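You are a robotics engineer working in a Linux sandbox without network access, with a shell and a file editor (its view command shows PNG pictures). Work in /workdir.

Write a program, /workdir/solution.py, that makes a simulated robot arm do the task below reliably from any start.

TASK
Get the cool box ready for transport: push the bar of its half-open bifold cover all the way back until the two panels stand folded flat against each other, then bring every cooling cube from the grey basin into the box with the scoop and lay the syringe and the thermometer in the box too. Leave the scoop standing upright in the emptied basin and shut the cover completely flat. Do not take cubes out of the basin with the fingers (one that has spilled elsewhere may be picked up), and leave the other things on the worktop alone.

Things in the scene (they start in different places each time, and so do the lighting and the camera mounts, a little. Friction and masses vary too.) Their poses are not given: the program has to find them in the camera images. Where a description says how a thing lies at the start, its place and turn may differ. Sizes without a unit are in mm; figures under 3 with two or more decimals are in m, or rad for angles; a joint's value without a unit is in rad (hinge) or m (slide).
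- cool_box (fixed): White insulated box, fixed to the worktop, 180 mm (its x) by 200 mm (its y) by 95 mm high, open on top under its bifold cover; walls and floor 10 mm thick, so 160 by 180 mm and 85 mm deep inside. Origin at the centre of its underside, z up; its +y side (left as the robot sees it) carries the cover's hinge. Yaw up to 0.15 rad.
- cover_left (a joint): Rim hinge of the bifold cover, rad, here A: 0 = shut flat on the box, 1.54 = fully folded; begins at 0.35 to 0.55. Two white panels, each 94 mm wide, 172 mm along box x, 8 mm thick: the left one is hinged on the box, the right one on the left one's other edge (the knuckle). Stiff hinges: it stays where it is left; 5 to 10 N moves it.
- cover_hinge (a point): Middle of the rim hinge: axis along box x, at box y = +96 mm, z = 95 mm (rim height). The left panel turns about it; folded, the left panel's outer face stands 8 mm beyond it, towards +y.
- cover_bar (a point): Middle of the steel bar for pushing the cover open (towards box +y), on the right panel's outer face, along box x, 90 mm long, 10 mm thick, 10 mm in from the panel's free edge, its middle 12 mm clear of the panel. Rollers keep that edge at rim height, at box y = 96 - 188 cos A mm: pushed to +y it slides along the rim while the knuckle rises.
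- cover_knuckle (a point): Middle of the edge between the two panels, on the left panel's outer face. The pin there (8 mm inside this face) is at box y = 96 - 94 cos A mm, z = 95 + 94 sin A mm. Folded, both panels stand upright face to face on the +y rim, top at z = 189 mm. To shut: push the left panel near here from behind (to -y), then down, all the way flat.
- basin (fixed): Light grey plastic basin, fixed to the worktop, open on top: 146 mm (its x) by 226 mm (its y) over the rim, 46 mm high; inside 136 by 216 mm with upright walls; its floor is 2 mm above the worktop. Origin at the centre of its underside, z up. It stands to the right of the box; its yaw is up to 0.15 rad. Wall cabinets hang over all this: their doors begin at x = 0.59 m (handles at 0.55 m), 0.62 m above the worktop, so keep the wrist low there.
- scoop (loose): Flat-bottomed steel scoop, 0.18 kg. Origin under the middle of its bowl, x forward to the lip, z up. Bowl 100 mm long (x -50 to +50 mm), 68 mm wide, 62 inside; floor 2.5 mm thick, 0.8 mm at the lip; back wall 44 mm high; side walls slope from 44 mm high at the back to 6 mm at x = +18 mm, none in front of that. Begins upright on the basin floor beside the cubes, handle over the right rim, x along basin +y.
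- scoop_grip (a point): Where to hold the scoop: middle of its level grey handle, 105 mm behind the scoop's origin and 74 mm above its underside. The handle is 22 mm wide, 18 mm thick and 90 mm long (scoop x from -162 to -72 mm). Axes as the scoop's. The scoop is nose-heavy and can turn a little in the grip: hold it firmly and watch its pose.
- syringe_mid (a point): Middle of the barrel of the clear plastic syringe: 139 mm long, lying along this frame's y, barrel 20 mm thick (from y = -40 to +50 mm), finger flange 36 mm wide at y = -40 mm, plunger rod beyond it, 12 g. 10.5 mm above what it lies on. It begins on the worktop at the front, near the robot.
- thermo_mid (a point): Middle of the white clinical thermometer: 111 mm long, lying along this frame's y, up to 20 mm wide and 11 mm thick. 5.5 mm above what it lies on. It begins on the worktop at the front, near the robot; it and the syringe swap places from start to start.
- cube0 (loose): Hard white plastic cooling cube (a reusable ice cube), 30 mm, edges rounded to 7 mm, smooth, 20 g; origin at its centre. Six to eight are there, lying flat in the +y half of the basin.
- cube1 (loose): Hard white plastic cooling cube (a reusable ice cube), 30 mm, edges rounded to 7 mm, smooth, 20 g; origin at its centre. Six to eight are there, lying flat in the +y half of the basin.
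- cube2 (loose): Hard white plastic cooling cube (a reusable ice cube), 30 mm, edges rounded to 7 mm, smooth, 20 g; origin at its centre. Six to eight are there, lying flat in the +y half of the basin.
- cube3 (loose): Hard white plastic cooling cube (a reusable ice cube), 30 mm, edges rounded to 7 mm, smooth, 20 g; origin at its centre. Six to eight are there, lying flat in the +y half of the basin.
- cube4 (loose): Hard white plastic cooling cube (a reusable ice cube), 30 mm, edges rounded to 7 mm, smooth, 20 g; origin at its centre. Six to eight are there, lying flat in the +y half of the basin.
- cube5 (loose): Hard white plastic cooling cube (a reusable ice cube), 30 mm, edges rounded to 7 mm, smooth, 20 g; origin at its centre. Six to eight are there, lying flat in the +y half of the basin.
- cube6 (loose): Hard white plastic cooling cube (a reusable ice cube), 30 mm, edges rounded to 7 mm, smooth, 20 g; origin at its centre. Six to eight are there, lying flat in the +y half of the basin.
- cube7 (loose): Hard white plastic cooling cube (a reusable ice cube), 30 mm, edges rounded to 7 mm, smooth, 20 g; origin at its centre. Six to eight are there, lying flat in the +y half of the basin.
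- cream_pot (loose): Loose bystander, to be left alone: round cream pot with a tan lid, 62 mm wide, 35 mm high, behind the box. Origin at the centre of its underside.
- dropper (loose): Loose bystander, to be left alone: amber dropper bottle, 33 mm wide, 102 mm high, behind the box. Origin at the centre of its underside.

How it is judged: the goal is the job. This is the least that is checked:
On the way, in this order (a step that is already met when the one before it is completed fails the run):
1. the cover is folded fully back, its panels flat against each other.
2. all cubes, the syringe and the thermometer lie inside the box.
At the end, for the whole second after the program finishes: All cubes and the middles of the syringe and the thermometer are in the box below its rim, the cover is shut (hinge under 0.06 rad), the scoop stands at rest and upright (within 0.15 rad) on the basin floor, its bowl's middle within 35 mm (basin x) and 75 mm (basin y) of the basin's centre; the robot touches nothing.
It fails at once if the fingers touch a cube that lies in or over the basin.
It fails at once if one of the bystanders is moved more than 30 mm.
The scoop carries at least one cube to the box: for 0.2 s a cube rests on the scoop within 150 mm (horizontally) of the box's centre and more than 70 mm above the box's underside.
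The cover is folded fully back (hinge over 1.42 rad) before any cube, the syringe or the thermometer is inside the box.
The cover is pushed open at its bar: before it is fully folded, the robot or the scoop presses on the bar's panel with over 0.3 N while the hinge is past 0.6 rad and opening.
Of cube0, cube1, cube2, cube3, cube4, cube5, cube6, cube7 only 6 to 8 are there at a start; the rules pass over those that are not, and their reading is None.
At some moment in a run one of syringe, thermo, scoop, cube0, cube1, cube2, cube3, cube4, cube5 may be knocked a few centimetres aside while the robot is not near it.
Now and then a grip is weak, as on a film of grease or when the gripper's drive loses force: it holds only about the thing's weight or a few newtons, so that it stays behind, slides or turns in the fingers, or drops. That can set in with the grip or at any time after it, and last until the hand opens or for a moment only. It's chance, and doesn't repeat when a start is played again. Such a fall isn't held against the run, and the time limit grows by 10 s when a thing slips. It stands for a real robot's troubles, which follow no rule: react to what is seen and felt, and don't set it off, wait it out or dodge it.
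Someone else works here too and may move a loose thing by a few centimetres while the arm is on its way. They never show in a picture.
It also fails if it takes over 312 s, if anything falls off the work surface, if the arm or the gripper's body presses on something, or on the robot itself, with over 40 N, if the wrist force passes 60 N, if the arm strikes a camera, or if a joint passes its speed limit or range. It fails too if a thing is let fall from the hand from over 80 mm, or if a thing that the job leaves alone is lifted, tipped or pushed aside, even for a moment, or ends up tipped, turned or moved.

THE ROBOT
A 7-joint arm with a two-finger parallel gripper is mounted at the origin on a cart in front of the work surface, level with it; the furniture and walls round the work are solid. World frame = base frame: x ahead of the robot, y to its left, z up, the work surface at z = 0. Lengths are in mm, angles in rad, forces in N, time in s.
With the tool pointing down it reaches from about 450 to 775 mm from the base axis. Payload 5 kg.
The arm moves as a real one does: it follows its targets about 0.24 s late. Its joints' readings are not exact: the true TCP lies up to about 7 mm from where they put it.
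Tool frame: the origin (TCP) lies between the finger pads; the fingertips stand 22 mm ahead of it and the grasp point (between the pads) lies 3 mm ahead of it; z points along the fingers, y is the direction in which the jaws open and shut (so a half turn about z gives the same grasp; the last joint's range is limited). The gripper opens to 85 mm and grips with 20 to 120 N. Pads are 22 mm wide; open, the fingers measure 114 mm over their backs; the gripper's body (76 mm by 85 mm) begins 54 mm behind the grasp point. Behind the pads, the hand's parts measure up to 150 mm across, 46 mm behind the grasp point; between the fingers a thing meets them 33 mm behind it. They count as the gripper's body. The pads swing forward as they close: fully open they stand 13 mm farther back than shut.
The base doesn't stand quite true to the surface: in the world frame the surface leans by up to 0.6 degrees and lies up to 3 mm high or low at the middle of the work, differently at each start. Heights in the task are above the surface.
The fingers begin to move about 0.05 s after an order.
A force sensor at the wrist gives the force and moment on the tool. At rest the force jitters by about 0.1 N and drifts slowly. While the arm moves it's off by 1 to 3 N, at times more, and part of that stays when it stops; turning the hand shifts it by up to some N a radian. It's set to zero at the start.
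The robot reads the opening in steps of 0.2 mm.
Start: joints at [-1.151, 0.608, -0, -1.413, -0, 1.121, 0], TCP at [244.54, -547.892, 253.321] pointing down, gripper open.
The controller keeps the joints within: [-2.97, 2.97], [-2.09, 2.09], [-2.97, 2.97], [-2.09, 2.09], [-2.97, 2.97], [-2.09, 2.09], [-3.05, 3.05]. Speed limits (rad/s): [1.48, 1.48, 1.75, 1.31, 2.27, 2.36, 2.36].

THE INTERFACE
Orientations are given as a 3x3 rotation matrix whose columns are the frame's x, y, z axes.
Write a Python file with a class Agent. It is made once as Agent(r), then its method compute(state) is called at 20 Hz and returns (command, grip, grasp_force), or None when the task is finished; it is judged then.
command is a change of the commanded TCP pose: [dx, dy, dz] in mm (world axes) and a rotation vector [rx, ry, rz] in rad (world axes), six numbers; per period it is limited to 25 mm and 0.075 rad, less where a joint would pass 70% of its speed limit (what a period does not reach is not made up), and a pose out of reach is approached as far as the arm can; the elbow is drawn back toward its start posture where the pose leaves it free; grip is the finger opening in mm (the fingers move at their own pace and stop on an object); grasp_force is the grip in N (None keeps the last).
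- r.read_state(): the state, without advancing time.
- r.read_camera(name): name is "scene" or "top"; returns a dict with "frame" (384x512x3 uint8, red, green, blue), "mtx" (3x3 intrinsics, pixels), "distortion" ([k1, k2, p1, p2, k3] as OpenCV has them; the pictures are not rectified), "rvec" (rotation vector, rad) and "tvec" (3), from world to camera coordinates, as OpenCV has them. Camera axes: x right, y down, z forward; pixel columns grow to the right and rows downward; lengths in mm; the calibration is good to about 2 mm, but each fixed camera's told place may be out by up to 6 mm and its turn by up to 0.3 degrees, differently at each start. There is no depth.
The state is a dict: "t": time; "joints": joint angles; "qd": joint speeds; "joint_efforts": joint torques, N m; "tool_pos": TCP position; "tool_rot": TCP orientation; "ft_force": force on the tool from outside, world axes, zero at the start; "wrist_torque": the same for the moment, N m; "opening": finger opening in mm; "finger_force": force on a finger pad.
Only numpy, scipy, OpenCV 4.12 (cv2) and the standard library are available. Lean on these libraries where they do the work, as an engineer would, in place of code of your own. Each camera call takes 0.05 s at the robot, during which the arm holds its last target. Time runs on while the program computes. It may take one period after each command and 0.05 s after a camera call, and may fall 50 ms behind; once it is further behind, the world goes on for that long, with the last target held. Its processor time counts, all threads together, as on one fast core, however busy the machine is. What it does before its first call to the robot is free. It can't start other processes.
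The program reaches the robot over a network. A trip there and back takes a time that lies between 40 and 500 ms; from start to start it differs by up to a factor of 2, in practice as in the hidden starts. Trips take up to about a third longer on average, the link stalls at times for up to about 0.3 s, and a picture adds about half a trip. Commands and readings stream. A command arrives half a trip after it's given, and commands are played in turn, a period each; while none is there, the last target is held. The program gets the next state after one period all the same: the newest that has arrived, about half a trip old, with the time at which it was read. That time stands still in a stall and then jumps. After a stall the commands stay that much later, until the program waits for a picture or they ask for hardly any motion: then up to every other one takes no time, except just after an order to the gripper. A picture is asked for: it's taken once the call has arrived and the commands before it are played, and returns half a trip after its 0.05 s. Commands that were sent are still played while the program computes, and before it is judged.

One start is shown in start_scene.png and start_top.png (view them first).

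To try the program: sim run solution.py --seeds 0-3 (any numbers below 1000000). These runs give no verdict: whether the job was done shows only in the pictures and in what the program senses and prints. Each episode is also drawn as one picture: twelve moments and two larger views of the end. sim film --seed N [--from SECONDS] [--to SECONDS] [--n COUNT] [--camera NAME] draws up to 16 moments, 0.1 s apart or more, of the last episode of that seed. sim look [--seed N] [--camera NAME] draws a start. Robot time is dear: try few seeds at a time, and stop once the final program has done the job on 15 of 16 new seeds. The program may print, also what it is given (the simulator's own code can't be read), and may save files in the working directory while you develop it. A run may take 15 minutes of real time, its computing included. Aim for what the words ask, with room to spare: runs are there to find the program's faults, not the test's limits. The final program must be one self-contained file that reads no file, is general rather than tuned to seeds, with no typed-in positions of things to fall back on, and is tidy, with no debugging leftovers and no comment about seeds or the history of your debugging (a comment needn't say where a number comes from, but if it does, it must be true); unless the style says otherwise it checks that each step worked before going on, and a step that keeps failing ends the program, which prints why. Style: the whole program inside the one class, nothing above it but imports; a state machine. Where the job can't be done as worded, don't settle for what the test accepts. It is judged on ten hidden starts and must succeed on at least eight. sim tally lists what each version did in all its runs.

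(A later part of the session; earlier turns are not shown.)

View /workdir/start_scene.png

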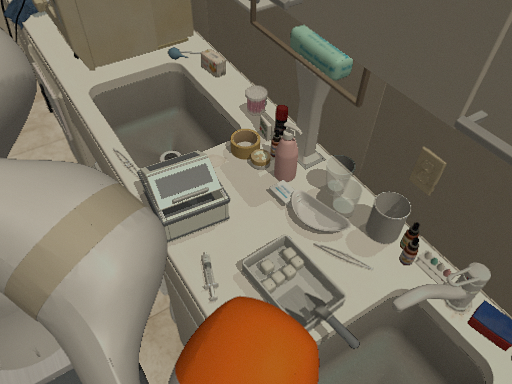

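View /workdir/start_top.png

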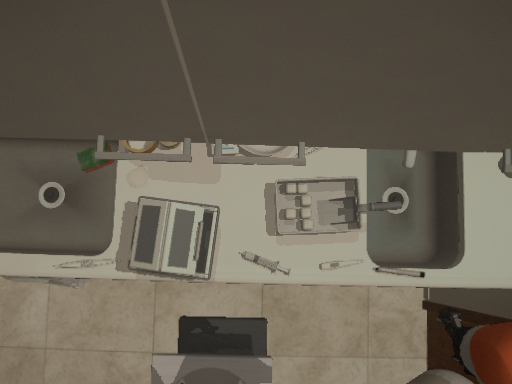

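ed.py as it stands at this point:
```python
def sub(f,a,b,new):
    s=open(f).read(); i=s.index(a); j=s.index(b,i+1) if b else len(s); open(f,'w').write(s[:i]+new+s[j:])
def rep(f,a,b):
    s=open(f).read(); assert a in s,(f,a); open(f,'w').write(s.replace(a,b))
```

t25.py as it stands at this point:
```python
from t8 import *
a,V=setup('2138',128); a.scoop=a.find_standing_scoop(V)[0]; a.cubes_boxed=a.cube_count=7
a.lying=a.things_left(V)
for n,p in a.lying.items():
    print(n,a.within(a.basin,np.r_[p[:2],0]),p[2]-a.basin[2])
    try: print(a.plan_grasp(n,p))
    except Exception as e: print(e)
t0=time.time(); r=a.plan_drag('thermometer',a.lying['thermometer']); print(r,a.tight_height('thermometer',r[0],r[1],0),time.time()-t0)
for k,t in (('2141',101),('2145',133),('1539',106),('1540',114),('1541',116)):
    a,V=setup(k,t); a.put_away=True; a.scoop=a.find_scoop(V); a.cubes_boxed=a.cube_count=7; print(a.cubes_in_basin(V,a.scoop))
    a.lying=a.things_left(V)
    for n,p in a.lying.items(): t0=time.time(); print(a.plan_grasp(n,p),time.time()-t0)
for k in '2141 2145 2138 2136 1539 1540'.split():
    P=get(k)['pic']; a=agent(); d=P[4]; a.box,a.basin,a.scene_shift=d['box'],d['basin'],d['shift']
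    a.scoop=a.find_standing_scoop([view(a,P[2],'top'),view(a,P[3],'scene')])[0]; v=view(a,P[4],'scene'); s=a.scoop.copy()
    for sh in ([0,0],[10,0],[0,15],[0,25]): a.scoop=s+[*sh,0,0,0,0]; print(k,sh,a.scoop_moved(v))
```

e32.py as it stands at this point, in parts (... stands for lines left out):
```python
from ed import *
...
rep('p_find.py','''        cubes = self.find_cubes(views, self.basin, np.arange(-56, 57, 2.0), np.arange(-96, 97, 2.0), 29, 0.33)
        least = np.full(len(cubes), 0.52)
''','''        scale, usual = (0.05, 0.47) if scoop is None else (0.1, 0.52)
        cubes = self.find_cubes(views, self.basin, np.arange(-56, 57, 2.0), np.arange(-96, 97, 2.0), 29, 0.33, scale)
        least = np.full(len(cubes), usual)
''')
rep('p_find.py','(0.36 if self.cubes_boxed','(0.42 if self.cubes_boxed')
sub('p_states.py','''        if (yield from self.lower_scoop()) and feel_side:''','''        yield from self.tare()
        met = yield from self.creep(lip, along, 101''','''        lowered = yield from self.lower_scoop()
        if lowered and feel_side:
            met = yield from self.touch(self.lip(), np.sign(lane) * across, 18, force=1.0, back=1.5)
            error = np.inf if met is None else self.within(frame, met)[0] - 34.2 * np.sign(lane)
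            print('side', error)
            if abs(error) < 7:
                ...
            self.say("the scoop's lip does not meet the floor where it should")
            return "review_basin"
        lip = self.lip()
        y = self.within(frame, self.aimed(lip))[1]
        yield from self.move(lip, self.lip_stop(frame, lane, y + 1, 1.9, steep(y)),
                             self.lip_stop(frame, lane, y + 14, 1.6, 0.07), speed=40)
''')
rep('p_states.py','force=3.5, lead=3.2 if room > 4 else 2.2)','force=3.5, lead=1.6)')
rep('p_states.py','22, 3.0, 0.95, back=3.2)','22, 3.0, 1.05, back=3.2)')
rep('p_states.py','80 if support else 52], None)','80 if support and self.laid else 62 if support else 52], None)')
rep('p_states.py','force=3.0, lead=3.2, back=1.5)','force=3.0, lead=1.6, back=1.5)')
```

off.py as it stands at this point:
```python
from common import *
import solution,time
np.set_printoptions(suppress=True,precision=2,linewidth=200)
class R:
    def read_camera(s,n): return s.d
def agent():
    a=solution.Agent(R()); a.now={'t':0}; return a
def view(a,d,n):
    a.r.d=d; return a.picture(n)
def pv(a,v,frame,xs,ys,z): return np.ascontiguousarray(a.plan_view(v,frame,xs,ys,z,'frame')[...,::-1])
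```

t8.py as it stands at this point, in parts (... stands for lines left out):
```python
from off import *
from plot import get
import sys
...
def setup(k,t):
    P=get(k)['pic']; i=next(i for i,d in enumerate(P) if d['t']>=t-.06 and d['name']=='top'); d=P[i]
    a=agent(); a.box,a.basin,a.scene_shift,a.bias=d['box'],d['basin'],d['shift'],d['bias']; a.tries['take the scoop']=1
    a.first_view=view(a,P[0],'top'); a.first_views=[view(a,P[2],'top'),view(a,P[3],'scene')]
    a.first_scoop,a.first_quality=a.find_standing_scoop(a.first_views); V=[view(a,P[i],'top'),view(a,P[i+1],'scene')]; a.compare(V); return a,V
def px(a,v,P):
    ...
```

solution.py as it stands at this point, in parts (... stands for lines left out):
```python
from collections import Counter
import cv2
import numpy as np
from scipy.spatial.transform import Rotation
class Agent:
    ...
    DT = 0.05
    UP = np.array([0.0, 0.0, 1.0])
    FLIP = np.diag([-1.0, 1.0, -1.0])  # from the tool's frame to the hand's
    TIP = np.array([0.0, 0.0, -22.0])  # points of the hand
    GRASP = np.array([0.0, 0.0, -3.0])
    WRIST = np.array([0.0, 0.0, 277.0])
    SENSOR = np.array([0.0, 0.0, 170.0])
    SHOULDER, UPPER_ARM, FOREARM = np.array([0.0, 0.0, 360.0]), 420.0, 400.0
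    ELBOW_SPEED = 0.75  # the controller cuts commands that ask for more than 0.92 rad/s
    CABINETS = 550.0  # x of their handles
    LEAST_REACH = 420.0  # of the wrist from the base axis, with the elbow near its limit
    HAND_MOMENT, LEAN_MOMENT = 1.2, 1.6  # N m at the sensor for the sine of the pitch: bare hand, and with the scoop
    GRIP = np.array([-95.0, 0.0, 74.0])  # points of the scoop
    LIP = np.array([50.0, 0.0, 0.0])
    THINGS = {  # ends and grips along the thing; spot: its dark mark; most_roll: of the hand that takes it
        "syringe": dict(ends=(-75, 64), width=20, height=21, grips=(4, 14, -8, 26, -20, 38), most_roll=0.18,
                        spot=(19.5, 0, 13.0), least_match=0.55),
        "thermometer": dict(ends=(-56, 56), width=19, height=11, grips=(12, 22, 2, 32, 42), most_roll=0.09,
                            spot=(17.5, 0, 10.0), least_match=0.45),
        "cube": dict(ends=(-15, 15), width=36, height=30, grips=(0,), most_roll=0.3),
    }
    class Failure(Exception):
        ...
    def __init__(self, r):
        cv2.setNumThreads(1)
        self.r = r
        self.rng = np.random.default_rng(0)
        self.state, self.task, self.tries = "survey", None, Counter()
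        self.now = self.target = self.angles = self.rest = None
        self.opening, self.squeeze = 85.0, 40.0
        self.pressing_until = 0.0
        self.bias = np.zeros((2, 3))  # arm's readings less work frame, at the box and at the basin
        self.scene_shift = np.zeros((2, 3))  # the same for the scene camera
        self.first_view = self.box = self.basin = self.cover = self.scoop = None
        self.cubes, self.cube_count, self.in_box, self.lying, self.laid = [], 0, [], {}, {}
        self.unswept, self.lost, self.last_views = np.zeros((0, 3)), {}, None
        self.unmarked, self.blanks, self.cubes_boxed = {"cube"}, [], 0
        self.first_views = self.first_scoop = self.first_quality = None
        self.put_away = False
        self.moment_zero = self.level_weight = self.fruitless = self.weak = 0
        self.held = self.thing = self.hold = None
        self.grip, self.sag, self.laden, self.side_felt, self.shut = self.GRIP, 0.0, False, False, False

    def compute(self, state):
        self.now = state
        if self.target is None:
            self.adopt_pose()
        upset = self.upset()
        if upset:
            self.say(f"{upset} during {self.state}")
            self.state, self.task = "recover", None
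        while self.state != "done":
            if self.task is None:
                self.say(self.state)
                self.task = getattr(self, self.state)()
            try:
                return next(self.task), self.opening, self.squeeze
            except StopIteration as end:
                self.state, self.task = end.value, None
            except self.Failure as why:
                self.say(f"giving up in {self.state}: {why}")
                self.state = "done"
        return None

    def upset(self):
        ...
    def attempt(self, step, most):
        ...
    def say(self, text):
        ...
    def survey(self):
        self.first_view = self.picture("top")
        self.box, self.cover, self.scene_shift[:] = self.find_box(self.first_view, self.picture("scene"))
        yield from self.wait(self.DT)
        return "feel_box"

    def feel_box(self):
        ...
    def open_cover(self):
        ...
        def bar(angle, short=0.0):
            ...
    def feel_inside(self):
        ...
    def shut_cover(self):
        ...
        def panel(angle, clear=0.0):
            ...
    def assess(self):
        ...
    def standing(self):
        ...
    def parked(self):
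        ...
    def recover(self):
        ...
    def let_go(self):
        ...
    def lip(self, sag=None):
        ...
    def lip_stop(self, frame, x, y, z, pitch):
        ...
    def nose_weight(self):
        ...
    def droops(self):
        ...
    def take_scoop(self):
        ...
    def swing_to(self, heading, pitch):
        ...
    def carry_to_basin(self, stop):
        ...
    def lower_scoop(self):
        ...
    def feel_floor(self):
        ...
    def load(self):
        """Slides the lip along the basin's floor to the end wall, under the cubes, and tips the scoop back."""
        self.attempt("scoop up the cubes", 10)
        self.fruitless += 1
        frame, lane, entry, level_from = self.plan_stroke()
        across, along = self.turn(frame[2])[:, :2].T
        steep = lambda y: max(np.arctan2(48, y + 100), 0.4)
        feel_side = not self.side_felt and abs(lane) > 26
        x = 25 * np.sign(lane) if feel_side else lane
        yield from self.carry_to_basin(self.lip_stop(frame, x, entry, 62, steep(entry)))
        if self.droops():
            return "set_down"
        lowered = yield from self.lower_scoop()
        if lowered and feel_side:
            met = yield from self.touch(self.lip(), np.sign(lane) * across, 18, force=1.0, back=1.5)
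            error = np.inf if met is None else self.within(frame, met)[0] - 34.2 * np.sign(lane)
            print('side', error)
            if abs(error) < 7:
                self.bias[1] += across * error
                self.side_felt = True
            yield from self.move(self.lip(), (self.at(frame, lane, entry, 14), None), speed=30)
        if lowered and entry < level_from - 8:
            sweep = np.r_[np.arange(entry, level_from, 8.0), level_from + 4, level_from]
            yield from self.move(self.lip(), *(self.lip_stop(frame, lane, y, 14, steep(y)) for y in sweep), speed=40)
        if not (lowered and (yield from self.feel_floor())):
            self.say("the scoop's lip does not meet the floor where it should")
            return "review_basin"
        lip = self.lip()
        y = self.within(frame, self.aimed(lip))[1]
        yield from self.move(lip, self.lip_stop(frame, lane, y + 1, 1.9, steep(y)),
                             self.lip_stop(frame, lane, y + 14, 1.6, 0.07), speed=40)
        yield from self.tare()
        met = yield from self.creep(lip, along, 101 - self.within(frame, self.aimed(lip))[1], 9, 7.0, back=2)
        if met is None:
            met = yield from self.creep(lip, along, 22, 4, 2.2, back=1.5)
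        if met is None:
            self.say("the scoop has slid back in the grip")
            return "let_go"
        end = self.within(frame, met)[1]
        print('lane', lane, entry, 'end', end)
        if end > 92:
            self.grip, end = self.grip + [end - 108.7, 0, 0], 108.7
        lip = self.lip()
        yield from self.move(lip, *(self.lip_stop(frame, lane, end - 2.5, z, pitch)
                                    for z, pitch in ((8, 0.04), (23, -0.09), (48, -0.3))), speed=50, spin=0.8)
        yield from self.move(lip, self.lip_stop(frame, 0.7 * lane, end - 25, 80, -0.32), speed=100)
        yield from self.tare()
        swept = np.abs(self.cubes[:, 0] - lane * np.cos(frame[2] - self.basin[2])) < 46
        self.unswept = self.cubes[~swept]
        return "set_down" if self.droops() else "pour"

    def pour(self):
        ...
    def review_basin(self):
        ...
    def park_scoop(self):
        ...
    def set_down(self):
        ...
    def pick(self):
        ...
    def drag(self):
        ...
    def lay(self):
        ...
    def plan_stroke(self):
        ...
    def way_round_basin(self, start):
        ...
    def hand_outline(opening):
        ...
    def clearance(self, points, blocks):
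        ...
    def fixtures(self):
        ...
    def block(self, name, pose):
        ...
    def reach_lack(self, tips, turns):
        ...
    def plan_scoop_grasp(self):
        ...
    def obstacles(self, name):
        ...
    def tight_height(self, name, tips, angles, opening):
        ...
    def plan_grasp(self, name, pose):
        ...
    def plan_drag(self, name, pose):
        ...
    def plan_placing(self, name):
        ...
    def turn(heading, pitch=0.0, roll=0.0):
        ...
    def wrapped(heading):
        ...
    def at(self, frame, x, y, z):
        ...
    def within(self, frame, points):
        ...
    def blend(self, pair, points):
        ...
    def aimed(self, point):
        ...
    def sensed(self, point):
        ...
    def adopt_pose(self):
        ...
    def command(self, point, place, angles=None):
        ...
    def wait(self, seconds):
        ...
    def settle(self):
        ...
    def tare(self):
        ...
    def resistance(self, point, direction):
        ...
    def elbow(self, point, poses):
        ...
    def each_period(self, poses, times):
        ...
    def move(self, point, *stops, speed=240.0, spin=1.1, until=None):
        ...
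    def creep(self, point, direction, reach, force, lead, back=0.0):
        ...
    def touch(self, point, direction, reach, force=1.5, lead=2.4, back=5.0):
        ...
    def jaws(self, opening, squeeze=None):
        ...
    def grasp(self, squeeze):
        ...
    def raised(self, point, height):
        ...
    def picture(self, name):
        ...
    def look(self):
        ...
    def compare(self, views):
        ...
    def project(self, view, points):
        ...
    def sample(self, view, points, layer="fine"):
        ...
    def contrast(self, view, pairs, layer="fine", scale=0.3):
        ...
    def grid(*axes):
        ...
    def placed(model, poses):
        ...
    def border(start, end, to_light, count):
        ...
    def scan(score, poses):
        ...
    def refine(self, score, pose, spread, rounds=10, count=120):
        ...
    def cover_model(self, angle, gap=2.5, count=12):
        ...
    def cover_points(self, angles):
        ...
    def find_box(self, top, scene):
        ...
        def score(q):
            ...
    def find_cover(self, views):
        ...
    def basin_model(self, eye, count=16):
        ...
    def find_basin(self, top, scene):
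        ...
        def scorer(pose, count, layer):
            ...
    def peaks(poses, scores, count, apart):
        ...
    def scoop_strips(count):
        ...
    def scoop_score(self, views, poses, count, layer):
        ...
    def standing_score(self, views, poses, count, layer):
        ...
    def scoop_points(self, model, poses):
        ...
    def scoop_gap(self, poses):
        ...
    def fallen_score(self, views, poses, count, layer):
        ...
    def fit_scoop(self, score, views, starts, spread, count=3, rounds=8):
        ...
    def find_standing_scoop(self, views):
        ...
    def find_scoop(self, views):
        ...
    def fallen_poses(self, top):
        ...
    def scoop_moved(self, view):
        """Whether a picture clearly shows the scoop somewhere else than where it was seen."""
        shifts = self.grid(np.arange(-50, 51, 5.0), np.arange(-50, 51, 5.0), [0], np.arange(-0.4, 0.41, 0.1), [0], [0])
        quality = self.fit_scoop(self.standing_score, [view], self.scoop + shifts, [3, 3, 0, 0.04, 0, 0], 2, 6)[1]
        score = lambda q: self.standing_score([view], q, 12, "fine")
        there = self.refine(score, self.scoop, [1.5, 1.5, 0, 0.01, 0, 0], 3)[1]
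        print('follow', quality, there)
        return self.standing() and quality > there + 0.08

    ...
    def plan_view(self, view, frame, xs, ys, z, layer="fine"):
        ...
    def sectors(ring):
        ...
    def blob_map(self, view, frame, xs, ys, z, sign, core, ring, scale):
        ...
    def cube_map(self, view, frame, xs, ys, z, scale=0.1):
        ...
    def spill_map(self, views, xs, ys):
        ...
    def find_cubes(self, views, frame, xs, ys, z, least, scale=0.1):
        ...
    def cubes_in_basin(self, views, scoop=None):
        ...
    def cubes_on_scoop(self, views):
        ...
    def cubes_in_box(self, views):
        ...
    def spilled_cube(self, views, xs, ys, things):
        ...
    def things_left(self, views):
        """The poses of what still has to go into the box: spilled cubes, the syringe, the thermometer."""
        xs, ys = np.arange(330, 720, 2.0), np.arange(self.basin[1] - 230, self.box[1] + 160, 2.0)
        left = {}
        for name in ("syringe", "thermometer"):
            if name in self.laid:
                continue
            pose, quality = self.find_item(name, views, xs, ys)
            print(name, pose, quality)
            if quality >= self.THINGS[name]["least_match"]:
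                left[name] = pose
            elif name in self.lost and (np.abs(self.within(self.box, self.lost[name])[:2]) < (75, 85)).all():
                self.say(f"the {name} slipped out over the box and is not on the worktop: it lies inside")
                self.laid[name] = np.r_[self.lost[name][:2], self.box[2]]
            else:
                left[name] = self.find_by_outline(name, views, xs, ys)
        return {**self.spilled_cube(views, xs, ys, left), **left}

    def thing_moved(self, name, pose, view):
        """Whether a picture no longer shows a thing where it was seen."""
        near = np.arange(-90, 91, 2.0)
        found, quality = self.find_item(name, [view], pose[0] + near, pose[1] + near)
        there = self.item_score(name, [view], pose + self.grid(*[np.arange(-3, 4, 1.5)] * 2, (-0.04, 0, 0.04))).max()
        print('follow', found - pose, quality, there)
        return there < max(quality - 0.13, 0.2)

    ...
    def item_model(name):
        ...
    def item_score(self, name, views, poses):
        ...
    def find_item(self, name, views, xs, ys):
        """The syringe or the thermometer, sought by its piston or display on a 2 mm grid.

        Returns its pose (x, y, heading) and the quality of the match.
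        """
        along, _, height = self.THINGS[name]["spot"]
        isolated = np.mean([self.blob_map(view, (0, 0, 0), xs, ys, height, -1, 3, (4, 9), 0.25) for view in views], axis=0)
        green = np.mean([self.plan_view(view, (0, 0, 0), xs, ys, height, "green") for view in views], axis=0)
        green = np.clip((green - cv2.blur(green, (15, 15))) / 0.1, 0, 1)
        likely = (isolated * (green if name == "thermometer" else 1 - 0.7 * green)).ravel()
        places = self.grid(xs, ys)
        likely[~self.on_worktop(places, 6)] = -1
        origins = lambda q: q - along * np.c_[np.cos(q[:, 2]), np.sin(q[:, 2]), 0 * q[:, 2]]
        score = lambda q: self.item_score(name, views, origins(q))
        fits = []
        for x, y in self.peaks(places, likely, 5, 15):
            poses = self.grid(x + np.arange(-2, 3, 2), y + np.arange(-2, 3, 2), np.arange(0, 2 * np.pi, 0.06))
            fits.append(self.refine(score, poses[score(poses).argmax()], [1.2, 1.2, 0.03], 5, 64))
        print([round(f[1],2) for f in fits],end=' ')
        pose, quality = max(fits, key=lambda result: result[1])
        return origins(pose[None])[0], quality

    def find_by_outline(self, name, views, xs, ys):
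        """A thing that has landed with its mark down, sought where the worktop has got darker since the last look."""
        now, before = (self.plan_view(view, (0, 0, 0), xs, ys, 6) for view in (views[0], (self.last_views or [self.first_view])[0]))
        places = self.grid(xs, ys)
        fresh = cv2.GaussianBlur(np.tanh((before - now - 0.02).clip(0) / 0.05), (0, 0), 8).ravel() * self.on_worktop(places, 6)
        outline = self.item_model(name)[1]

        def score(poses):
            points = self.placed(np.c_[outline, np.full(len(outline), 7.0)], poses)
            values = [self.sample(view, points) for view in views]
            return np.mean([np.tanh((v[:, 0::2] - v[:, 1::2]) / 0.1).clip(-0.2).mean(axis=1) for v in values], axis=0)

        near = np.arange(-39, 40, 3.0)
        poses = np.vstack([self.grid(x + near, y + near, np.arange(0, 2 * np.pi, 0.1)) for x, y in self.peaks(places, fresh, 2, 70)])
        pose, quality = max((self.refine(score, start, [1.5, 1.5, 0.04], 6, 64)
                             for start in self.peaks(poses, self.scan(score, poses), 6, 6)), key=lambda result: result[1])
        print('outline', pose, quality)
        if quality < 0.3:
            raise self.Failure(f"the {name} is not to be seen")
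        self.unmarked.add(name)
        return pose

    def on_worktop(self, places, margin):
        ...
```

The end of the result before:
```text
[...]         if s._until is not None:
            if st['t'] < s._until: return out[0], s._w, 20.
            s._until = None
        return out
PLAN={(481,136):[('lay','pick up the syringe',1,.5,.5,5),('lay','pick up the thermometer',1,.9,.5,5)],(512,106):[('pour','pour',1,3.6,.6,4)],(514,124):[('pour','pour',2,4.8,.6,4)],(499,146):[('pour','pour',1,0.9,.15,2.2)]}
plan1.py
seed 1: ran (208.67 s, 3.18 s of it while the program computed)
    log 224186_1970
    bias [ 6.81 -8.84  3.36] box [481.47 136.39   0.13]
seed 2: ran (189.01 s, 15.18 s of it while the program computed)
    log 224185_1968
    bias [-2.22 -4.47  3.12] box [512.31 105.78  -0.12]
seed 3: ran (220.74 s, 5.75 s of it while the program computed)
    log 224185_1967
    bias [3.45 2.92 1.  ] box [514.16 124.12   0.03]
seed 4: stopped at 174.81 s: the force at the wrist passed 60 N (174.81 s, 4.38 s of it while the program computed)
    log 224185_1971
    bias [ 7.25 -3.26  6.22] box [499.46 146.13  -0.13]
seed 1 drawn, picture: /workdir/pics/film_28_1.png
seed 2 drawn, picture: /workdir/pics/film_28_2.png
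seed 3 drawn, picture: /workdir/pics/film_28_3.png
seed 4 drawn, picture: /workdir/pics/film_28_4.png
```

```bash
cd /workdir && export OMP_NUM_THREADS=1; cat > e33.py <<'E'
from ed import *
rep('p_states.py','''        if lowered and entry < level_from - 8:
''','''        far_back = entry < level_from - 8
        if lowered and far_back:
''')
rep('p_states.py','''        if not (lowered and (yield from self.feel_floor())):''','''        if far_back and not lowered or not (yield from self.feel_floor()):''')
rep('p_states.py','self.lip_stop(frame, lane, y + 14, 1.6, 0.07)','self.lip_stop(frame, lane, max(y, level_from) + 14, 1.6, 0.07)')
rep('p_find.py','''        found, quality = self.find_item(name, [view], pose[0] + near, pose[1] + near)''','''        quality = self.find_item(name, [view], pose[0] + near, pose[1] + near)[1]''')
rep('p_find.py',"print('follow', found - pose, quality, there)","print('follow', quality, there)")
rep('p_items.py',"        print([round(f[1],2) for f in fits],end=' ')\n","")
rep('p_find.py',"print(name, pose, quality)","print('item', name, pose, quality)")
sub('p_head.py','''        self.state, self.task, self.tries = "survey"''','''    def compute(self, state):''','''        self.state, self.task, self.tries = "survey", None, Counter()

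        # the arm
        self.now = self.target = self.angles = None  # newest reading; commanded TCP and hand angles
        self.opening, self.squeeze = 85.0, 40.0
        self.rest = None  # force and moment at the last tare
        self.pressing_until = 0.0  # until this time a force is intended
        self.bias = np.zeros((2, 3))  # arm's readings less work frame, at the box and at the basin
        self.side_felt = False  # whether a side wall of the basin has corrected the bias

        # the scene
        self.scene_shift = np.zeros((2, 3))  # scene camera less work frame, at the box and at the basin
        self.first_views = self.last_views = None
        self.box = self.basin = self.cover = None
        self.shut = False  # whether the cover was felt to lie flat

        # the scoop
        self.scoop = self.first_scoop = self.first_quality = None
        self.grip, self.sag = self.GRIP, 0.0  # its point between the fingers, and how far it has turned nose down
        self.moment_zero = self.level_weight = 0.0
        self.weak = self.fruitless = 0  # periods with a weak grip; strokes in a row that gained no cube
        self.laden = self.put_away = False

        # the cubes, as rows of x, y and quality of the match
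        self.cubes = self.unswept = self.in_box = np.zeros((0, 3))
        self.cube_count = self.cubes_boxed = 0

        # things taken with the fingers
        self.lying, self.laid = {}, {}  # poses by name: on the worktop, in the box
        self.lost = {}  # where a thing slipped out
        self.unmarked = {"cube"}  # things with no dark mark in sight
        self.blanks = []  # places where a cube was seen but none was felt
        self.thing = self.held = self.hold = None

''')
rep('p_states.py','''        self.first_view = self.picture("top")
        self.box, self.cover, self.scene_shift[:] = self.find_box(self.first_view, self.picture("scene"))
''','''        self.last_views = self.look()
        self.box, self.cover, self.scene_shift[:] = self.find_box(*self.last_views)
''')
rep('p_items.py','''for view in (views[0], (self.last_views or [self.first_view])[0]))''','''for view in (views[0], self.last_views[0]))''')
E
python3 e33.py; cat mk.sh; cat > mk.sh <<'E'
cat p_head.py p_states.py p_plan.py p_motion.py p_vision.py p_find.py p_items.py > full.py
grep -v "^ *print('" full.py > solution.py
cat full.py wrap.py > dev.py
E
sh mk.sh; sed -i 's/import solution,time/import full as solution,time/' off.py; sed -i "s/a.first_view=view(a,P\[0\],'top');/a.last_views=[view(a,P[0],'top')];/" t8.py; grep -n "print(" solution.py; awk 'length>120{print FILENAME": "FNR": "length}' solution.py | wc -l; python3 -m pyflakes solution.py; python3 t25.py | head -12
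echo "PLAN={(470,117):[],(512,106):[('pour','pour',1,3.6,.6,4)],(514,124):[('load','scoop up the cubes',2,17.5,.6,4)],(499,146):[('pour','pour',1,0.9,.15,2.2)]}" > plan2.py; cat dev.py hook.py plan2.py > test.py; sim run test.py --seeds 2,3,4,24 > r6.txt 2>&1; cut -c1-200 r6.txt | grep -v 'cover score\|balance\|follow'
```

```text
cat p_head.py p_states.py p_plan.py p_motion.py p_vision.py p_find.py p_items.py | sed -e :a -e '/^\n*$/{$d;N;ba' -e '}' > solution.py; cat solution.py wrap.py > dev.py
127:        print(f"{self.now['t']:6.1f} s  {text}")
24
solution.py:573:9: local variable 'met' is assigned to but never used
item syringe [ 411.89 -187.42    1.21] 0.8525688052177429
item thermometer [ 490.61 -337.84    1.8 ] 0.5606426000595093
stray 0.07401766 [ 638.   -216.75    0.  ]
syringe [-136.97   96.79    0.  ] 1.074581489167785
room 11.647202368510037
(array([ 409.07, -194.91,   -0.  ]), array([1.21, 0.  , 0.  ]), np.float64(40.0), np.float64(11.647202368510037))
thermometer [-79.37 -62.91   0.  ] 1.6617809256594263
room -0.9938824421495553
(array([ 481.16, -296.92,   -0.  ]), array([1.8, 0. , 0. ]), np.float64(39.0), np.float64(-0.9938824421495553))
drag [ 1.8   0.   -0.12  9.    8.  ] 3.202872032735442 [-30.   0.   0.]
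(array([ 480.79, -330.87,   11.  ]), array([ 1.8 ,  0.  , -0.12]), array([-30.,   0.,   0.])) 40.0 0.14820456504821777
scoop quality 1.1355035305023193 1.010217464206528
seed 2: ran (233.62 s, 5.61 s of it while the program computed)
  peaks (forces smoothed over 0.04 s; joint_speed as a share of its limit): {'wrist_N': 29.79, 'joint_speed': 0.51}; upsets: ['syringe was moved 19 mm at 2.7 s', 'cube4 knocked at 47.8 s']
  printed:
    log 229201_2728
       0.0 s  survey
       0.6 s  feel_box
      13.1 s  open_cover
      21.4 s  feel_inside
    bias [-2.22 -4.48  3.12] box [512.31 105.78  -0.12]
      28.3 s  assess
    basin [ 568.89 -202.27   -0.07   -1.61   -1.48] [0.71, 0.43, 0.71, 0.34]
    cover 1.54 scoop [  1.9  -52.14   2.  ] [1.45 0.   0.  ] cubes [[50.0, 78.0, 0.99], [18.0, 76.0, 0.98], [-16.0, 34.0, 0.98], [-18.0, 70.0, 0.98], [-50.0, 74.0, 0.98], [-50.0, 36.0, 0.97], [16.0, 3
      30.6 s  take_scoop
    scoop grasp [-95.  74.   0.  80.] 20.237827595039136
    grip 20.003 117.14916586875916 0.13716079069034573 [-0.15  0.41 -2.17 -0.14  0.   -0.  ]
      40.1 s  load
    side 1.6768015579865931
    floor 1.3015273677056598 sag -0.0039097921145018096
    lane -32.5 4.0 end 109.66914950212188
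      61.0 s  pour
    HOOK 64.6 ('pour', 'pour', 1, 3.6, 0.6, 4)
      65.0 s  the grip on the scoop went weak during pour
      65.0 s  recover
      65.7 s  let_go
      66.3 s  assess
    scoop quality 0.44871366024017334 0.47879898391021575
    fallen [551.4   95.22  17.22   1.54   0.13  -0.05] 0.7740247067209934 [0.02] [-0.66]
    cover 1.54 scoop [-37.99 295.58  17.22] [ 1.54  0.13 -0.05] cubes [[52.0, 78.0, 0.99], [20.0, 80.0, 0.99], [20.0, 38.0, 0.94]] True
      68.5 s  take_scoop
    scoop grasp [-138.   74.    0.   60.] 16.91552371992914
    grip 20.244000000000003 117.20479974872433 0.2651472537868113 [ 0.19 -0.19 -2.41 -0.21  0.01 -0.  ]
      81.3 s  set_down
      94.4 s  let_go
      95.1 s  assess
    scoop quality 0.9606203436851501 1.0250279526452297
    cover 1.54 scoop [  4.58 -31.     2.  ] [1.51 0.   0.  ] cubes [[52.0, 78.0, 0.99], [20.0, 80.0, 0.99], [16.0, 36.0, 0.95], [6.0, -56.0, 0.83], [46.0, -92.0, 0.77]] True
      99.0 s  take_scoop
    scoop grasp [-95.  74.   0.  80.] 10.999999999999986
    grip 20.003 116.57711911948354 0.1401647778687531 [-0.18 -0.23 -2.04 -0.14 -0.01  0.  ]
     108.0 s  pour
     115.5 s  review_basin
    cubes [[52.0, 78.0, 0.99], [20.0, 80.0, 0.99], [16.0, 36.0, 0.98]]
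     116.4 s  load
    floor 2.2528096879336488 sag 0.005563838168085046
    lane 30.0 4.0 end 109.60945014325529
     135.2 s  pour
     142.0 s  review_basin
    cubes []
     142.9 s  park_scoop
    floor 4.331256231373388 sag 0.026575860202899516
     150.0 s  let_go
     150.6 s  assess
    scoop quality 0.9039455652236938 0.9645532474041246
    cover 1.54 scoop [  3.32 -19.85   2.  ] [1.5 0.  0. ] cubes [] False
    item syringe [ 464.18 -114.19    1.57] 0.7885253429412842
    item thermometer [ 389.73 -284.52    1.21] 0.6646512746810913
    stray 0.3873771 [362.   183.73   0.  ]
    in box 7 of 7 [0.98 0.97 0.96 0.95 0.9  0.88 0.87] lying {'syringe': array([ 464.18, -114.19,    1.57]), 'thermometer': array([ 389.73, -284.52,    1.21])}
     154.3 s  pick
    room 6.728854854579737
    pick syringe [ 464.18 -114.19    1.57] [464.16 -88.19   2.79] [ 1.57  0.   -0.09] [464.03 -88.19  -0.56]
    width 17.593
     171.6 s  lay
    placing room 9.922101403575581 -7.1902315165834985
    lay [-30.     0.    39.79] [ 2.64  0.   -0.09] True None 17.593
     182.9 s  assess
    scoop quality 0.9131504893302917 0.9743753426504578
    cover 1.54 scoop [  3.46 -19.98   2.  ] [1.5 0.  0. ] cubes [] False
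    item thermometer [ 389.79 -284.54    1.21] 0.6625488996505737
    stray 0.33323184 [362.   179.73   0.  ]
    in box 10 of 7 [0.98 0.97 0.96 0.95 0.88 0.87 0.84 0.83 0.75 0.75] lying {'thermometer': array([ 389.79, -284.54,    1.21])}
     185.0 s  pick
    room 34.79638573133964
    pick thermometer [ 389.79 -284.54    1.21] [ 394.06 -273.32   -0.  ] [1.21 0.   0.  ] [ 394.04 -273.35   -3.64]
    width 17.593
     200.5 s  lay
    placing room 18.726316450467436 -10.0
    lay [ 0.  0. 37.] [1.26 0.   0.  ] True None 17.352
     217.7 s  assess
    scoop quality 0.9242299795150757 0.9861976897568024
    cover 1.54 scoop [  3.47 -20.08   2.  ] [1.5 0.  0. ] cubes [] False
    stray 0.33117417 [362.   179.73   0.  ]
    in box 10 of 7 [0.98 0.96 0.95 0.91 0.9  0.87 0.86 0.83 0.83 0.79] lying {}
     219.8 s  shut_cover
    shut [516.12 136.16 103.69]
     229.4 s  assess
    scoop quality 0.918997049331665 0.9806139024182378
    cover 0.02 scoop [  3.41 -19.87   2.  ] [1.5 0.  0. ] cubes [] False
     231.5 s  the box is packed and shut
seed 3: ran (168.68 s, 25.68 s of it while the program computed)
  peaks (forces smoothed over 0.04 s; joint_speed as a share of its limit): {'wrist_N': 23.31, 'joint_speed': 0.49}; upsets: ['syringe was moved 25 mm at 1.8 s', 'cube5 knocked at 29.9 s']
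  printed:
    log 229200_2730
       0.0 s  survey
       0.7 s  feel_box
      15.3 s  open_cover
      23.8 s  feel_inside
    bias [3.46 2.92 0.99] box [514.16 124.12   0.03]
      31.7 s  assess
    basin [ 584.24 -203.6     0.07   -0.36    1.93] [0.63, 0.64, 0.26, 0.63]
    cover 1.54 scoop [-13.55 -50.82   2.  ] [1.63 0.   0.  ] cubes [[50.0, 76.0, 0.96], [-22.0, 90.0, 0.93], [-52.0, 72.0, 0.93], [18.0, 70.0, 0.88], [16.0, 36.0, 0.86], [-52.0, 32.0, 0.84]] False
      34.0 s  take_scoop
    scoop grasp [-95.  74.   0.  80.] 21.151288594143978
    grip 20.244000000000003 116.59077487536706 0.11945891926816089 [-0.    0.22 -1.8  -0.12 -0.02 -0.01]
      43.5 s  load
    side -1.4805229188066065
    floor 2.527967561158704 sag 0.008333206923218761
    lane 27.5 4.0 end 107.41283859347611
      64.3 s  pour
      71.1 s  review_basin
    cubes [[-52.0, 70.0, 0.95], [-26.0, 90.0, 0.95], [-52.0, 32.0, 0.91]]
      72.0 s  load
    floor 2.9043491895098725 sag 0.020255501807617884
    lane -32.5 4.0 end 109.86234971745715
    HOOK 89.5417 ('load', 'scoop up the cubes', 2, 17.5, 0.6, 4)
      90.0 s  the grip on the scoop went weak during load
      90.0 s  recover
      90.6 s  set_down
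      90.6 s  let_go
      91.3 s  assess
    scoop quality 0.7516237497329712 0.6829290615965246
    fallen [ 549.95 -157.63    4.53    1.66    0.03   -0.01] 0.796758927520786 [0.78] [0.69]
    cover 1.54 scoop [-30.65  49.68   2.  ] [1.67 0.   0.  ] cubes [[-50.0, 82.0, 0.94], [-44.0, 46.0, 0.91], [-18.0, 82.0, 0.86], [-56.0, -90.0, 0.58]] True
      94.8 s  take_scoop
    scoop grasp [-95.  74.   0.  80.] 11.0
     101.0 s  the scoop has been moved
     101.0 s  assess
    scoop quality 0.788100004196167 0.7160715670588073
    fallen [ 549.98 -157.67    4.31    1.66    0.03   -0.01] 0.7986172199317363 [0.78] [0.5]
    cover 1.54 scoop [-30.48  49.73   2.  ] [1.66 0.   0.  ] cubes [[-50.0, 82.0, 0.94], [-44.0, 46.0, 0.91], [-18.0, 82.0, 0.87], [-56.0, -90.0, 0.58]] True
     104.3 s  take_scoop
    scoop grasp [-95.  74.   0.  80.] 11.0
     110.7 s  the scoop has been moved
     110.7 s  assess
    scoop quality 0.7806025743484497 0.7092593651664291
    fallen [ 549.89 -157.78    4.43    1.66    0.04   -0.01] 0.7993175453507069 [0.78] [0.45]
    cover 1.54 scoop [-30.4   49.92   2.  ] [1.66 0.   0.  ] cubes [[-50.0, 82.0, 0.94], [-44.0, 46.0, 0.9], [-18.0, 82.0, 0.87], [-56.0, -90.0, 0.57]] True
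     114.1 s  take_scoop
    scoop grasp [-95.  74.   0.  80.] 11.0
     120.7 s  the scoop has been moved
     120.7 s  assess
    scoop quality 0.7908526659011841 0.7185726491171747
    fallen [ 549.93 -157.81    3.71    1.66    0.04   -0.  ] 0.8011335366506405 [0.78] [-0.2]
    cover 1.54 scoop [-30.69  49.96   2.  ] [1.67 0.   0.  ] cubes [[-50.0, 82.0, 0.94], [-44.0, 46.0, 0.91], [-18.0, 82.0, 0.87], [-56.0, -90.0, 0.57]] True
     124.1 s  take_scoop
    scoop grasp [-95.  74.   0.  80.] 10.999999999999986
     131.4 s  the scoop has been moved
     131.4 s  assess
    scoop quality 0.7821489572525024 0.7106644163318676
    fallen [ 550.05 -157.75    4.05    1.66    0.04   -0.01] 0.7990740264093167 [0.78] [-0.1]
    cover 1.54 scoop [-30.53  49.99   2.  ] [1.66 0.   0.  ] cubes [[-50.0, 82.0, 0.94], [-44.0, 46.0, 0.91], [-18.0, 82.0, 0.86], [-56.0, -90.0, 0.58]] True
     134.8 s  take_scoop
    scoop grasp [-95.  74.   0.  80.] 11.0
     140.9 s  the scoop has been moved
     140.9 s  assess
    scoop quality 0.7670149803161621 0.6969136099330142
    fallen [ 549.98 -157.86    3.63    1.66    0.04   -0.  ] 0.8016869278656588 [0.78] [-0.38]
    cover 1.54 scoop [-30.28  49.82   2.  ] [1.66 0.   0.  ] cubes [[-50.0, 82.0, 0.94], [-44.0, 46.0, 0.91], [-18.0, 82.0, 0.86], [-56.0, -90.0, 0.57]] True
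     144.2 s  take_scoop
    scoop grasp [-95.  74.   0.  80.] 11.0
     150.5 s  the scoop has been moved
     150.5 s  assess
    scoop quality 0.7736390233039856 0.702932248198844
    fallen [ 550.04 -157.85    3.56    1.66    0.03   -0.01] 0.79854146391237 [0.78] [-0.37]
    cover 1.54 scoop [-30.37  49.73   2.  ] [1.66 0.   0.  ] cubes [[-50.0, 82.0, 0.94], [-44.0, 46.0, 0.9], [-18.0, 82.0, 0.87], [-56.0, -90.0, 0.58]] True
     153.9 s  take_scoop
    scoop grasp [-95.  74.   0.  80.] 11.0
     160.4 s  the scoop has been moved
     160.4 s  assess
    scoop quality 0.7830936908721924 0.711522805977728
    fallen [ 549.91 -157.82    3.87    1.66    0.03   -0.  ] 0.8030078394251855 [0.78] [0.1]
    cover 1.54 scoop [-30.54  49.78   2.  ] [1.67 0.   0.  ] cubes [[-50.0, 82.0, 0.94], [-44.0, 46.0, 0.9], [-18.0, 82.0, 0.86], [-56.0, -90.0, 0.58]] True
     163.8 s  take_scoop
     163.8 s  giving up in take_scoop: 8 tries to take the scoop were not enough
seed 4: ran (267.46 s, 9.19 s of it while the program computed)
  peaks (forces smoothed over 0.04 s; joint_speed as a share of its limit): {'wrist_N': 24.72, 'joint_speed': 0.58}
  printed:
    log 229201_2732
       0.0 s  survey
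       0.8 s  feel_box
      13.4 s  open_cover
      21.9 s  feel_inside
    bias [ 7.24 -3.26  6.22] box [499.46 146.13  -0.13]
      30.9 s  assess
    basin [ 576.56 -187.31    0.11    3.03   -1.55] [0.72, 0.37, 0.72, 0.72]
    cover 1.54 scoop [ 17.6  -49.21   2.  ] [1.71 0.   0.  ] cubes [[52.0, 74.0, 0.93], [-16.0, 74.0, 0.93], [-50.0, 40.0, 0.92], [-50.0, 74.0, 0.91], [-16.0, 40.0, 0.89], [18.0, 72.0, 0.87]] False
      33.2 s  take_scoop
    scoop grasp [-95.  74.   0.  80.] 18.796842050634126
    grip 20.244000000000003 117.28332281112671 0.14626959300090492 [ 0.09 -0.29 -2.21 -0.14 -0.03 -0.  ]
      43.3 s  load
    side 2.4624874223470314
    floor 0.7234109538322002 sag -0.009582239387008312
    lane -32.5 4.0 end 110.43859187353917
      65.6 s  pour
    HOOK 66.5833 ('pour', 'pour', 1, 0.9, 0.15, 2.2)
      67.1 s  the scoop slipped out during pour
      67.1 s  recover
      67.8 s  let_go
      68.5 s  assess
    scoop quality 0.3540053963661194 0.3061179732634455
    fallen [502.69 -28.8    8.     1.64  -0.07   0.02] 1.1062236955343858 [0.05] [3.97]
    level [503.53 -29.41   1.     1.65   0.     0.  ] 1.0737078189849854
    cover 1.54 scoop [-55.22 164.97   1.  ] [1.65 0.   0.  ] cubes [[54.0, 72.0, 0.93], [20.0, 76.0, 0.91]] False
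      70.9 s  take_scoop
    scoop grasp [-95.  74.   0.  80.] 9.999999999999993
      82.1 s  the grip is weak
    grip 20.003 117.38406658172607 0.2173836290419693 [ 0.22 -0.17 -2.16 -0.22 -0.03  0.01]
      84.4 s  load
    floor 12.428924461671215 sag 0.11535729897443271
    lane 32.5 4.0 end 106.90037971234433
     102.9 s  pour
     110.2 s  review_basin
    cubes []
     111.2 s  park_scoop
    floor 2.0171299921914994 sag 0.11782998553998766
     120.0 s  let_go
     120.7 s  assess
    scoop quality 1.1950973272323608 1.0334327539079975
    cover 1.54 scoop [  2.36 -19.4    2.  ] [1.69 0.   0.  ] cubes [] False
    item syringe [ 371.57 -283.32    1.45] 0.8499884605407715
    item thermometer [415.84 -99.38   1.78] 0.6246426701545715
    stray 0.6756295 [554.     4.69   0.  ]
    in box 2 of 6 [0.99 0.98] lying {'cube': array([553.79,   4.89,   0.  ]), 'syringe': array([ 371.57, -283.32,    1.45]), 'thermometer': array([415.84, -99.38,   1.78])}
     124.5 s  pick
    room 7.283241892491873
    pick cube [553.79   4.89   0.  ] [553.79   4.89   2.4 ] [ 1.57 -0.22  0.  ] None
    width 33.499
     139.0 s  lay
    placing room 16.26392847484501 6.0
    lay [ -0.  -12.   24.4] [ 1.45 -0.22  0.  ] False None 33.258
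     151.9 s  assess
    scoop quality 1.1931226253509521 1.031725176159349
    cover 1.54 scoop [  2.37 -19.47   2.  ] [1.69 0.   0.  ] cubes [] False
    item syringe [ 371.58 -283.3     1.45] 0.849668025970459
    item thermometer [415.88 -99.46   1.78] 0.6245917081832886
    stray 0.6373259 [396.    22.69   0.  ]
    in box 3 of 6 [0.99 0.98 0.93] lying {'cube': array([396.28,  22.45,   0.  ]), 'syringe': array([ 371.58, -283.3 ,    1.45]), 'thermometer': array([415.88, -99.46,   1.78])}
     154.1 s  pick
    room 6.667127593096765
    pick cube [396.28  22.45   0.  ] [396.28  22.45   8.09] [ 1.57 -0.22  0.15] [396.2   22.45  31.69]
     163.7 s  a finger came down on something beside the cube
     163.7 s  assess
    scoop quality 1.1941289901733398 1.032595406847794
    cover 1.54 scoop [  2.36 -19.37   2.  ] [1.69 0.   0.  ] cubes [] False
    item syringe [ 371.56 -283.37    1.45] 0.8494573831558228
    item thermometer [415.82 -99.45   1.78] 0.6273806095123291
    stray 0.6441604 [394.    22.69   0.  ]
    in box 3 of 6 [0.99 0.98 0.93] lying {'cube': array([395.01,  22.46,   0.  ]), 'syringe': array([ 371.56, -283.37,    1.45]), 'thermometer': array([415.82, -99.45,   1.78])}
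     166.3 s  pick
    room 6.821735246672262
    pick cube [395.01  22.46   0.  ] [395.01  22.46   8.09] [ 1.57 -0.22  0.15] [394.93  22.46  31.36]
     176.0 s  a finger came down on something beside the cube
     176.0 s  assess
    scoop quality 1.1940689086914062 1.032543452776842
    cover 1.54 scoop [  2.37 -19.44   2.  ] [1.69 0.   0.  ] cubes [] False
    item syringe [ 371.54 -283.3     1.45] 0.8490532636642456
    item thermometer [415.81 -99.47   1.78] 0.6251435279846191
    stray 0.6421225 [394.    22.69   0.  ]
    in box 3 of 6 [0.99 0.98 0.93] lying {'cube': array([395.02,  22.44,   0.  ]), 'syringe': array([ 371.54, -283.3 ,    1.45]), 'thermometer': array([415.81, -99.47,   1.78])}
     178.7 s  pick
    room 6.841326243304479
    pick cube [395.02  22.44   0.  ] [395.02  22.44   8.09] [ 1.57 -0.22  0.15] [394.93  22.44  31.35]
     188.5 s  a finger came down on something beside the cube
     188.5 s  assess
    scoop quality 1.1938562393188477 1.032359551859028
    cover 1.54 scoop [  2.33 -19.4    2.  ] [1.69 0.   0.  ] cubes [] False
    item syringe [ 371.59 -283.26    1.45] 0.8500846028327942
    item thermometer [415.86 -99.44   1.78] 0.627328634262085
    stray 0.6434406 [394.    22.69   0.  ]
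    in box 3 of 6 [0.99 0.98 0.93] lying {'cube': array([395.01,  22.43,   0.  ]), 'syringe': array([ 371.59, -283.26,    1.45]), 'thermometer': array([415.86, -99.44,   1.78])}
     191.2 s  pick
    room 6.8509235018996435
    pick cube [395.01  22.43   0.  ] [395.01  22.43   8.09] [ 1.57 -0.22  0.15] [394.92  22.45  31.34]
     200.8 s  a finger came down on something beside the cube
     200.8 s  assess
    scoop quality 1.1953558921813965 1.0336563419633444
    cover 1.54 scoop [  2.37 -19.35   2.  ] [1.69 0.   0.  ] cubes [] False
    item syringe [ 371.53 -283.35    1.45] 0.8494658470153809
    item thermometer [415.85 -99.57   1.78] 0.6234147548675537
    stray 0.6416385 [394.    22.69   0.  ]
    in box 3 of 6 [0.99 0.98 0.93] lying {'cube': array([395.02,  22.42,   0.  ]), 'syringe': array([ 371.53, -283.35,    1.45]), 'thermometer': array([415.85, -99.57,   1.78])}
     203.5 s  pick
    room 6.859815501264237
    pick cube [395.02  22.42   0.  ] [395.02  22.42   8.09] [ 1.57 -0.22  0.15] [394.91  22.41  31.33]
     213.2 s  a finger came down on something beside the cube
     213.2 s  assess
    scoop quality 1.1945438385009766 1.0329541373377003
    cover 1.54 scoop [  2.35 -19.38   2.  ] [1.69 0.   0.  ] cubes [] False
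    item syringe [ 371.64 -283.29    1.45] 0.8496266603469849
    item thermometer [415.79 -99.45   1.78] 0.6247059106826782
    stray 0.64435065 [394.    22.69   0.  ]
    in box 3 of 6 [0.99 0.98 0.93] lying {'cube': array([395.01,  22.45,   0.  ]), 'syringe': array([ 371.64, -283.29,    1.45]), 'thermometer': array([415.79, -99.45,   1.78])}
     215.9 s  pick
    room 6.834370624929036
    pick cube [395.01  22.45   0.  ] [395.01  22.45   8.09] [ 1.57 -0.22  0.15] [394.89  22.45  31.32]
     225.6 s  a finger came down on something beside the cube
     225.6 s  assess
    scoop quality 1.1948232650756836 1.0331957650010164
    cover 1.54 scoop [  2.35 -19.33   2.  ] [1.69 0.   0.  ] cubes [] False
    item syringe [ 371.62 -283.32    1.45] 0.8503155708312988
    item thermometer [415.87 -99.58   1.78] 0.6247465014457703
    stray 0.6435828 [394.    22.69   0.  ]
    in box 3 of 6 [0.99 0.98 0.93] lying {'cube': array([395.01,  22.44,   0.  ]), 'syringe': array([ 371.62, -283.32,    1.45]), 'thermometer': array([415.87, -99.58,   1.78])}
     228.3 s  pick
    room 6.848831058208489
    pick cube [395.01  22.44   0.  ] [395.01  22.44   8.09] [ 1.57 -0.22  0.15] [394.9   22.43  31.31]
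     237.8 s  a finger came down on something beside the cube
     237.8 s  assess
    scoop quality 1.1966969966888428 1.034816031047093
    cover 1.54 scoop [  2.37 -19.37   2.  ] [1.69 0.   0.  ] cubes [] False
    item syringe [ 371.54 -283.38    1.45] 0.8516028523445129
    item thermometer [415.78 -99.56   1.78] 0.625957727432251
    stray 0.642352 [394.    22.69   0.  ]
    in box 3 of 6 [0.99 0.98 0.93] lying {'cube': array([395.02,  22.44,   0.  ]), 'syringe': array([ 371.54, -283.38,    1.45]), 'thermometer': array([415.78, -99.56,   1.78])}
     240.5 s  pick
    room 6.847747724439614
    pick cube [395.02  22.44   0.  ] [395.02  22.44   8.09] [ 1.57 -0.22  0.15] [394.92  22.42  31.3 ]
     250.2 s  a finger came down on something beside the cube
     250.2 s  assess
    scoop quality 1.1952662467956543 1.033578823190813
    cover 1.54 scoop [  2.34 -19.44   2.  ] [1.69 0.   0.  ] cubes [] False
    item syringe [ 371.59 -283.24    1.45] 0.8507485389709473
    item thermometer [415.76 -99.4    1.78] 0.6250147819519043
    stray 0.64134264 [396.    22.69   0.  ]
    in box 3 of 6 [0.99 0.98 0.93] lying {'cube': array([396.29,  22.45,   0.  ]), 'syringe': array([ 371.59, -283.24,    1.45]), 'thermometer': array([415.76, -99.4 ,   1.78])}
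     252.9 s  pick
    room 6.668694923289451
    pick cube [396.29  22.45   0.  ] [396.29  22.45   8.09] [ 1.57 -0.22  0.15] [396.16  22.45  31.62]
     262.4 s  a finger came down on something beside the cube
     262.4 s  assess
    scoop quality 1.1935510635375977 1.0320956581653038
    cover 1.54 scoop [  2.37 -19.36   2.  ] [1.69 0.   0.  ] cubes [] False
    item syringe [ 371.59 -283.27    1.45] 0.8504208326339722
    item thermometer [415.81 -99.47   1.78] 0.6253169775009155
    stray 0.6424198 [394.    22.69   0.  ]
    in box 3 of 6 [0.99 0.98 0.93] lying {'cube': array([395.03,  22.46,   0.  ]), 'syringe': array([ 371.59, -283.27,    1.45]), 'thermometer': array([415.81, -99.47,   1.78])}
     265.1 s  pick
    room 6.827342478767235
     265.1 s  giving up in pick: 10 tries to pick up the cube were not enough
seed 24: ran (231.46 s, 2.67 s of it while the program computed)
  peaks (forces smoothed over 0.04 s; joint_speed as a share of its limit): {'wrist_N': 30.97, 'joint_speed': 0.55}; upsets: ['syringe was moved 35 mm at 1.7 s', 'cube0 knocked at 26.7 s']
  printed:
    log 229201_2731
       0.0 s  survey
       0.6 s  feel_box
      11.7 s  open_cover
      19.9 s  feel_inside
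    bias [ 8.4  -9.83  4.3 ] box [470.28 117.34   0.  ]
      28.4 s  assess
    basin [ 562.7  -205.88    0.07   -0.65   -0.12] [0.83, 0.47, 0.44, 0.83]
    cover 1.54 scoop [ 16.44 -50.67   2.  ] [1.62 0.   0.  ] cubes [[50.0, 68.0, 0.97], [50.0, 36.0, 0.97], [-48.0, 76.0, 0.9], [-16.0, 78.0, 0.9], [18.0, 32.0, 0.89], [18.0, 70.0, 0.87], [-16.0, 38.0
      30.7 s  take_scoop
    scoop grasp [-95.  74.   0.  80.] 20.574438299500713
    grip 21.930999999999997 5.278315097093582 -0.007623018608998974 [ 0.08 -0.15 -0.12  0.01 -0.08 -0.01]
      40.2 s  the scoop is not held firmly
      40.8 s  let_go
      41.4 s  assess
    scoop quality 0.7801235914230347 1.017007598786084
    cover 1.54 scoop [ 18.7  -49.49   2.  ] [1.62 0.   0.  ] cubes [[50.0, 68.0, 0.97], [50.0, 36.0, 0.97], [-48.0, 76.0, 0.91], [-16.0, 78.0, 0.9], [18.0, 32.0, 0.89], [18.0, 70.0, 0.87], [-16.0, 38.
      45.3 s  take_scoop
    scoop grasp [-95.  74.   0.  80.] 19.33609308490807
    grip 20.003 116.95250988006592 0.11892107618279706 [ 0.11 -0.49 -1.43 -0.12 -0.01 -0.01]
      54.5 s  load
    side 0.0884809273900089
    floor 1.010665966533395 sag -0.00676370859596357
    lane 32.5 4.0 end 109.03622031452731
      75.5 s  pour
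      82.3 s  review_basin
    cubes [[-50.0, 76.0, 0.96], [-18.0, 80.0, 0.87], [-18.0, 38.0, 0.68], [-42.0, -24.0, 0.67], [-54.0, 42.0, 0.53]]
      83.2 s  load
    floor 2.7386768793141982 sag 0.003909266417517299
    lane -32.5 -49.0 end 109.3901555062535
     103.4 s  pour
     110.4 s  review_basin
    cubes [[22.0, 84.0, 0.85]]
     111.2 s  load
    floor 5.3876007521934355 sag 0.041843069266505856
    lane 22.5 4.0 end 107.96523102722934
     129.3 s  pour
     136.1 s  review_basin
    cubes []
     137.0 s  park_scoop
    floor 1.797842729227085 sag 0.04263132533576994
     144.5 s  let_go
     145.1 s  assess
    scoop quality 0.85129714012146 1.1097929479982942
    cover 1.54 scoop [  2.01 -19.91   2.  ] [1.65 0.   0.  ] cubes [] False
    item syringe [ 365.34 -267.69    1.5 ] 0.8562490940093994
    item thermometer [429.44 -89.15   1.41] 0.6281260251998901
    stray 0.2625391 [354.   206.12   0.  ]
    in box 7 of 7 [0.98 0.97 0.96 0.95 0.93 0.91 0.87] lying {'syringe': array([ 365.34, -267.69,    1.5 ]), 'thermometer': array([429.44, -89.15,   1.41])}
     148.9 s  pick
    room 59.5785548498508
    pick syringe [ 365.34 -267.69    1.5 ] [ 365.61 -263.69   -0.  ] [1.5 0.  0. ] [ 365.6 -263.7   -4.6]
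    width 18.075
     167.3 s  lay
    placing room 8.005351068696854 4.192980198062305
    lay [ -6. -18.  13.] [2.76 0.   0.  ] False None 18.075
     183.5 s  assess
    scoop quality 0.8410180807113647 1.096392659065394
    cover 1.54 scoop [  2.04 -20.35   2.  ] [1.65 0.   0.  ] cubes [] False
    item thermometer [429.44 -89.27   1.41] 0.6267247200012207
    stray 0.0 [372.     8.12   0.  ]
    in box 7 of 7 [0.98 0.97 0.96 0.95 0.93 0.92 0.87] lying {'thermometer': array([429.44, -89.27,   1.41])}
     185.6 s  pick
    room 12.558210400875765
    pick thermometer [429.44 -89.27   1.41] [434.5  -57.67  -0.  ] [1.41 0.   0.  ] [434.46 -57.67  -2.4 ]
    width 17.593
     199.5 s  lay
    placing room 13.673750294886815 -10.0
    lay [-0. 12. 37.] [1.58 0.   0.  ] True None 17.593
     215.6 s  assess
    scoop quality 0.8410046696662903 1.096375175765442
    cover 1.54 scoop [  1.94 -20.01   2.  ] [1.65 0.   0.  ] cubes [] False
    stray 0.20821059 [354.   206.12   0.  ]
    in box 9 of 7 [0.98 0.97 0.96 0.95 0.92 0.92 0.87 0.77 0.71] lying {}
     217.7 s  shut_cover
    shut [470.33 147.96 103.67]
     227.3 s  assess
    scoop quality 0.843985378742218 1.1002609751609707
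    cover 0.02 scoop [  2.03 -20.26   2.  ] [1.65 0.   0.  ] cubes [] False
     229.4 s  the box is packed and shut
seed 2 drawn, picture: /workdir/pics/film_40_2.png
seed 3 drawn, picture: /workdir/pics/film_40_3.png
seed 4 drawn, picture: /workdir/pics/film_40_4.png
seed 24 drawn, picture: /workdir/pics/film_40_24.png
4 run
```

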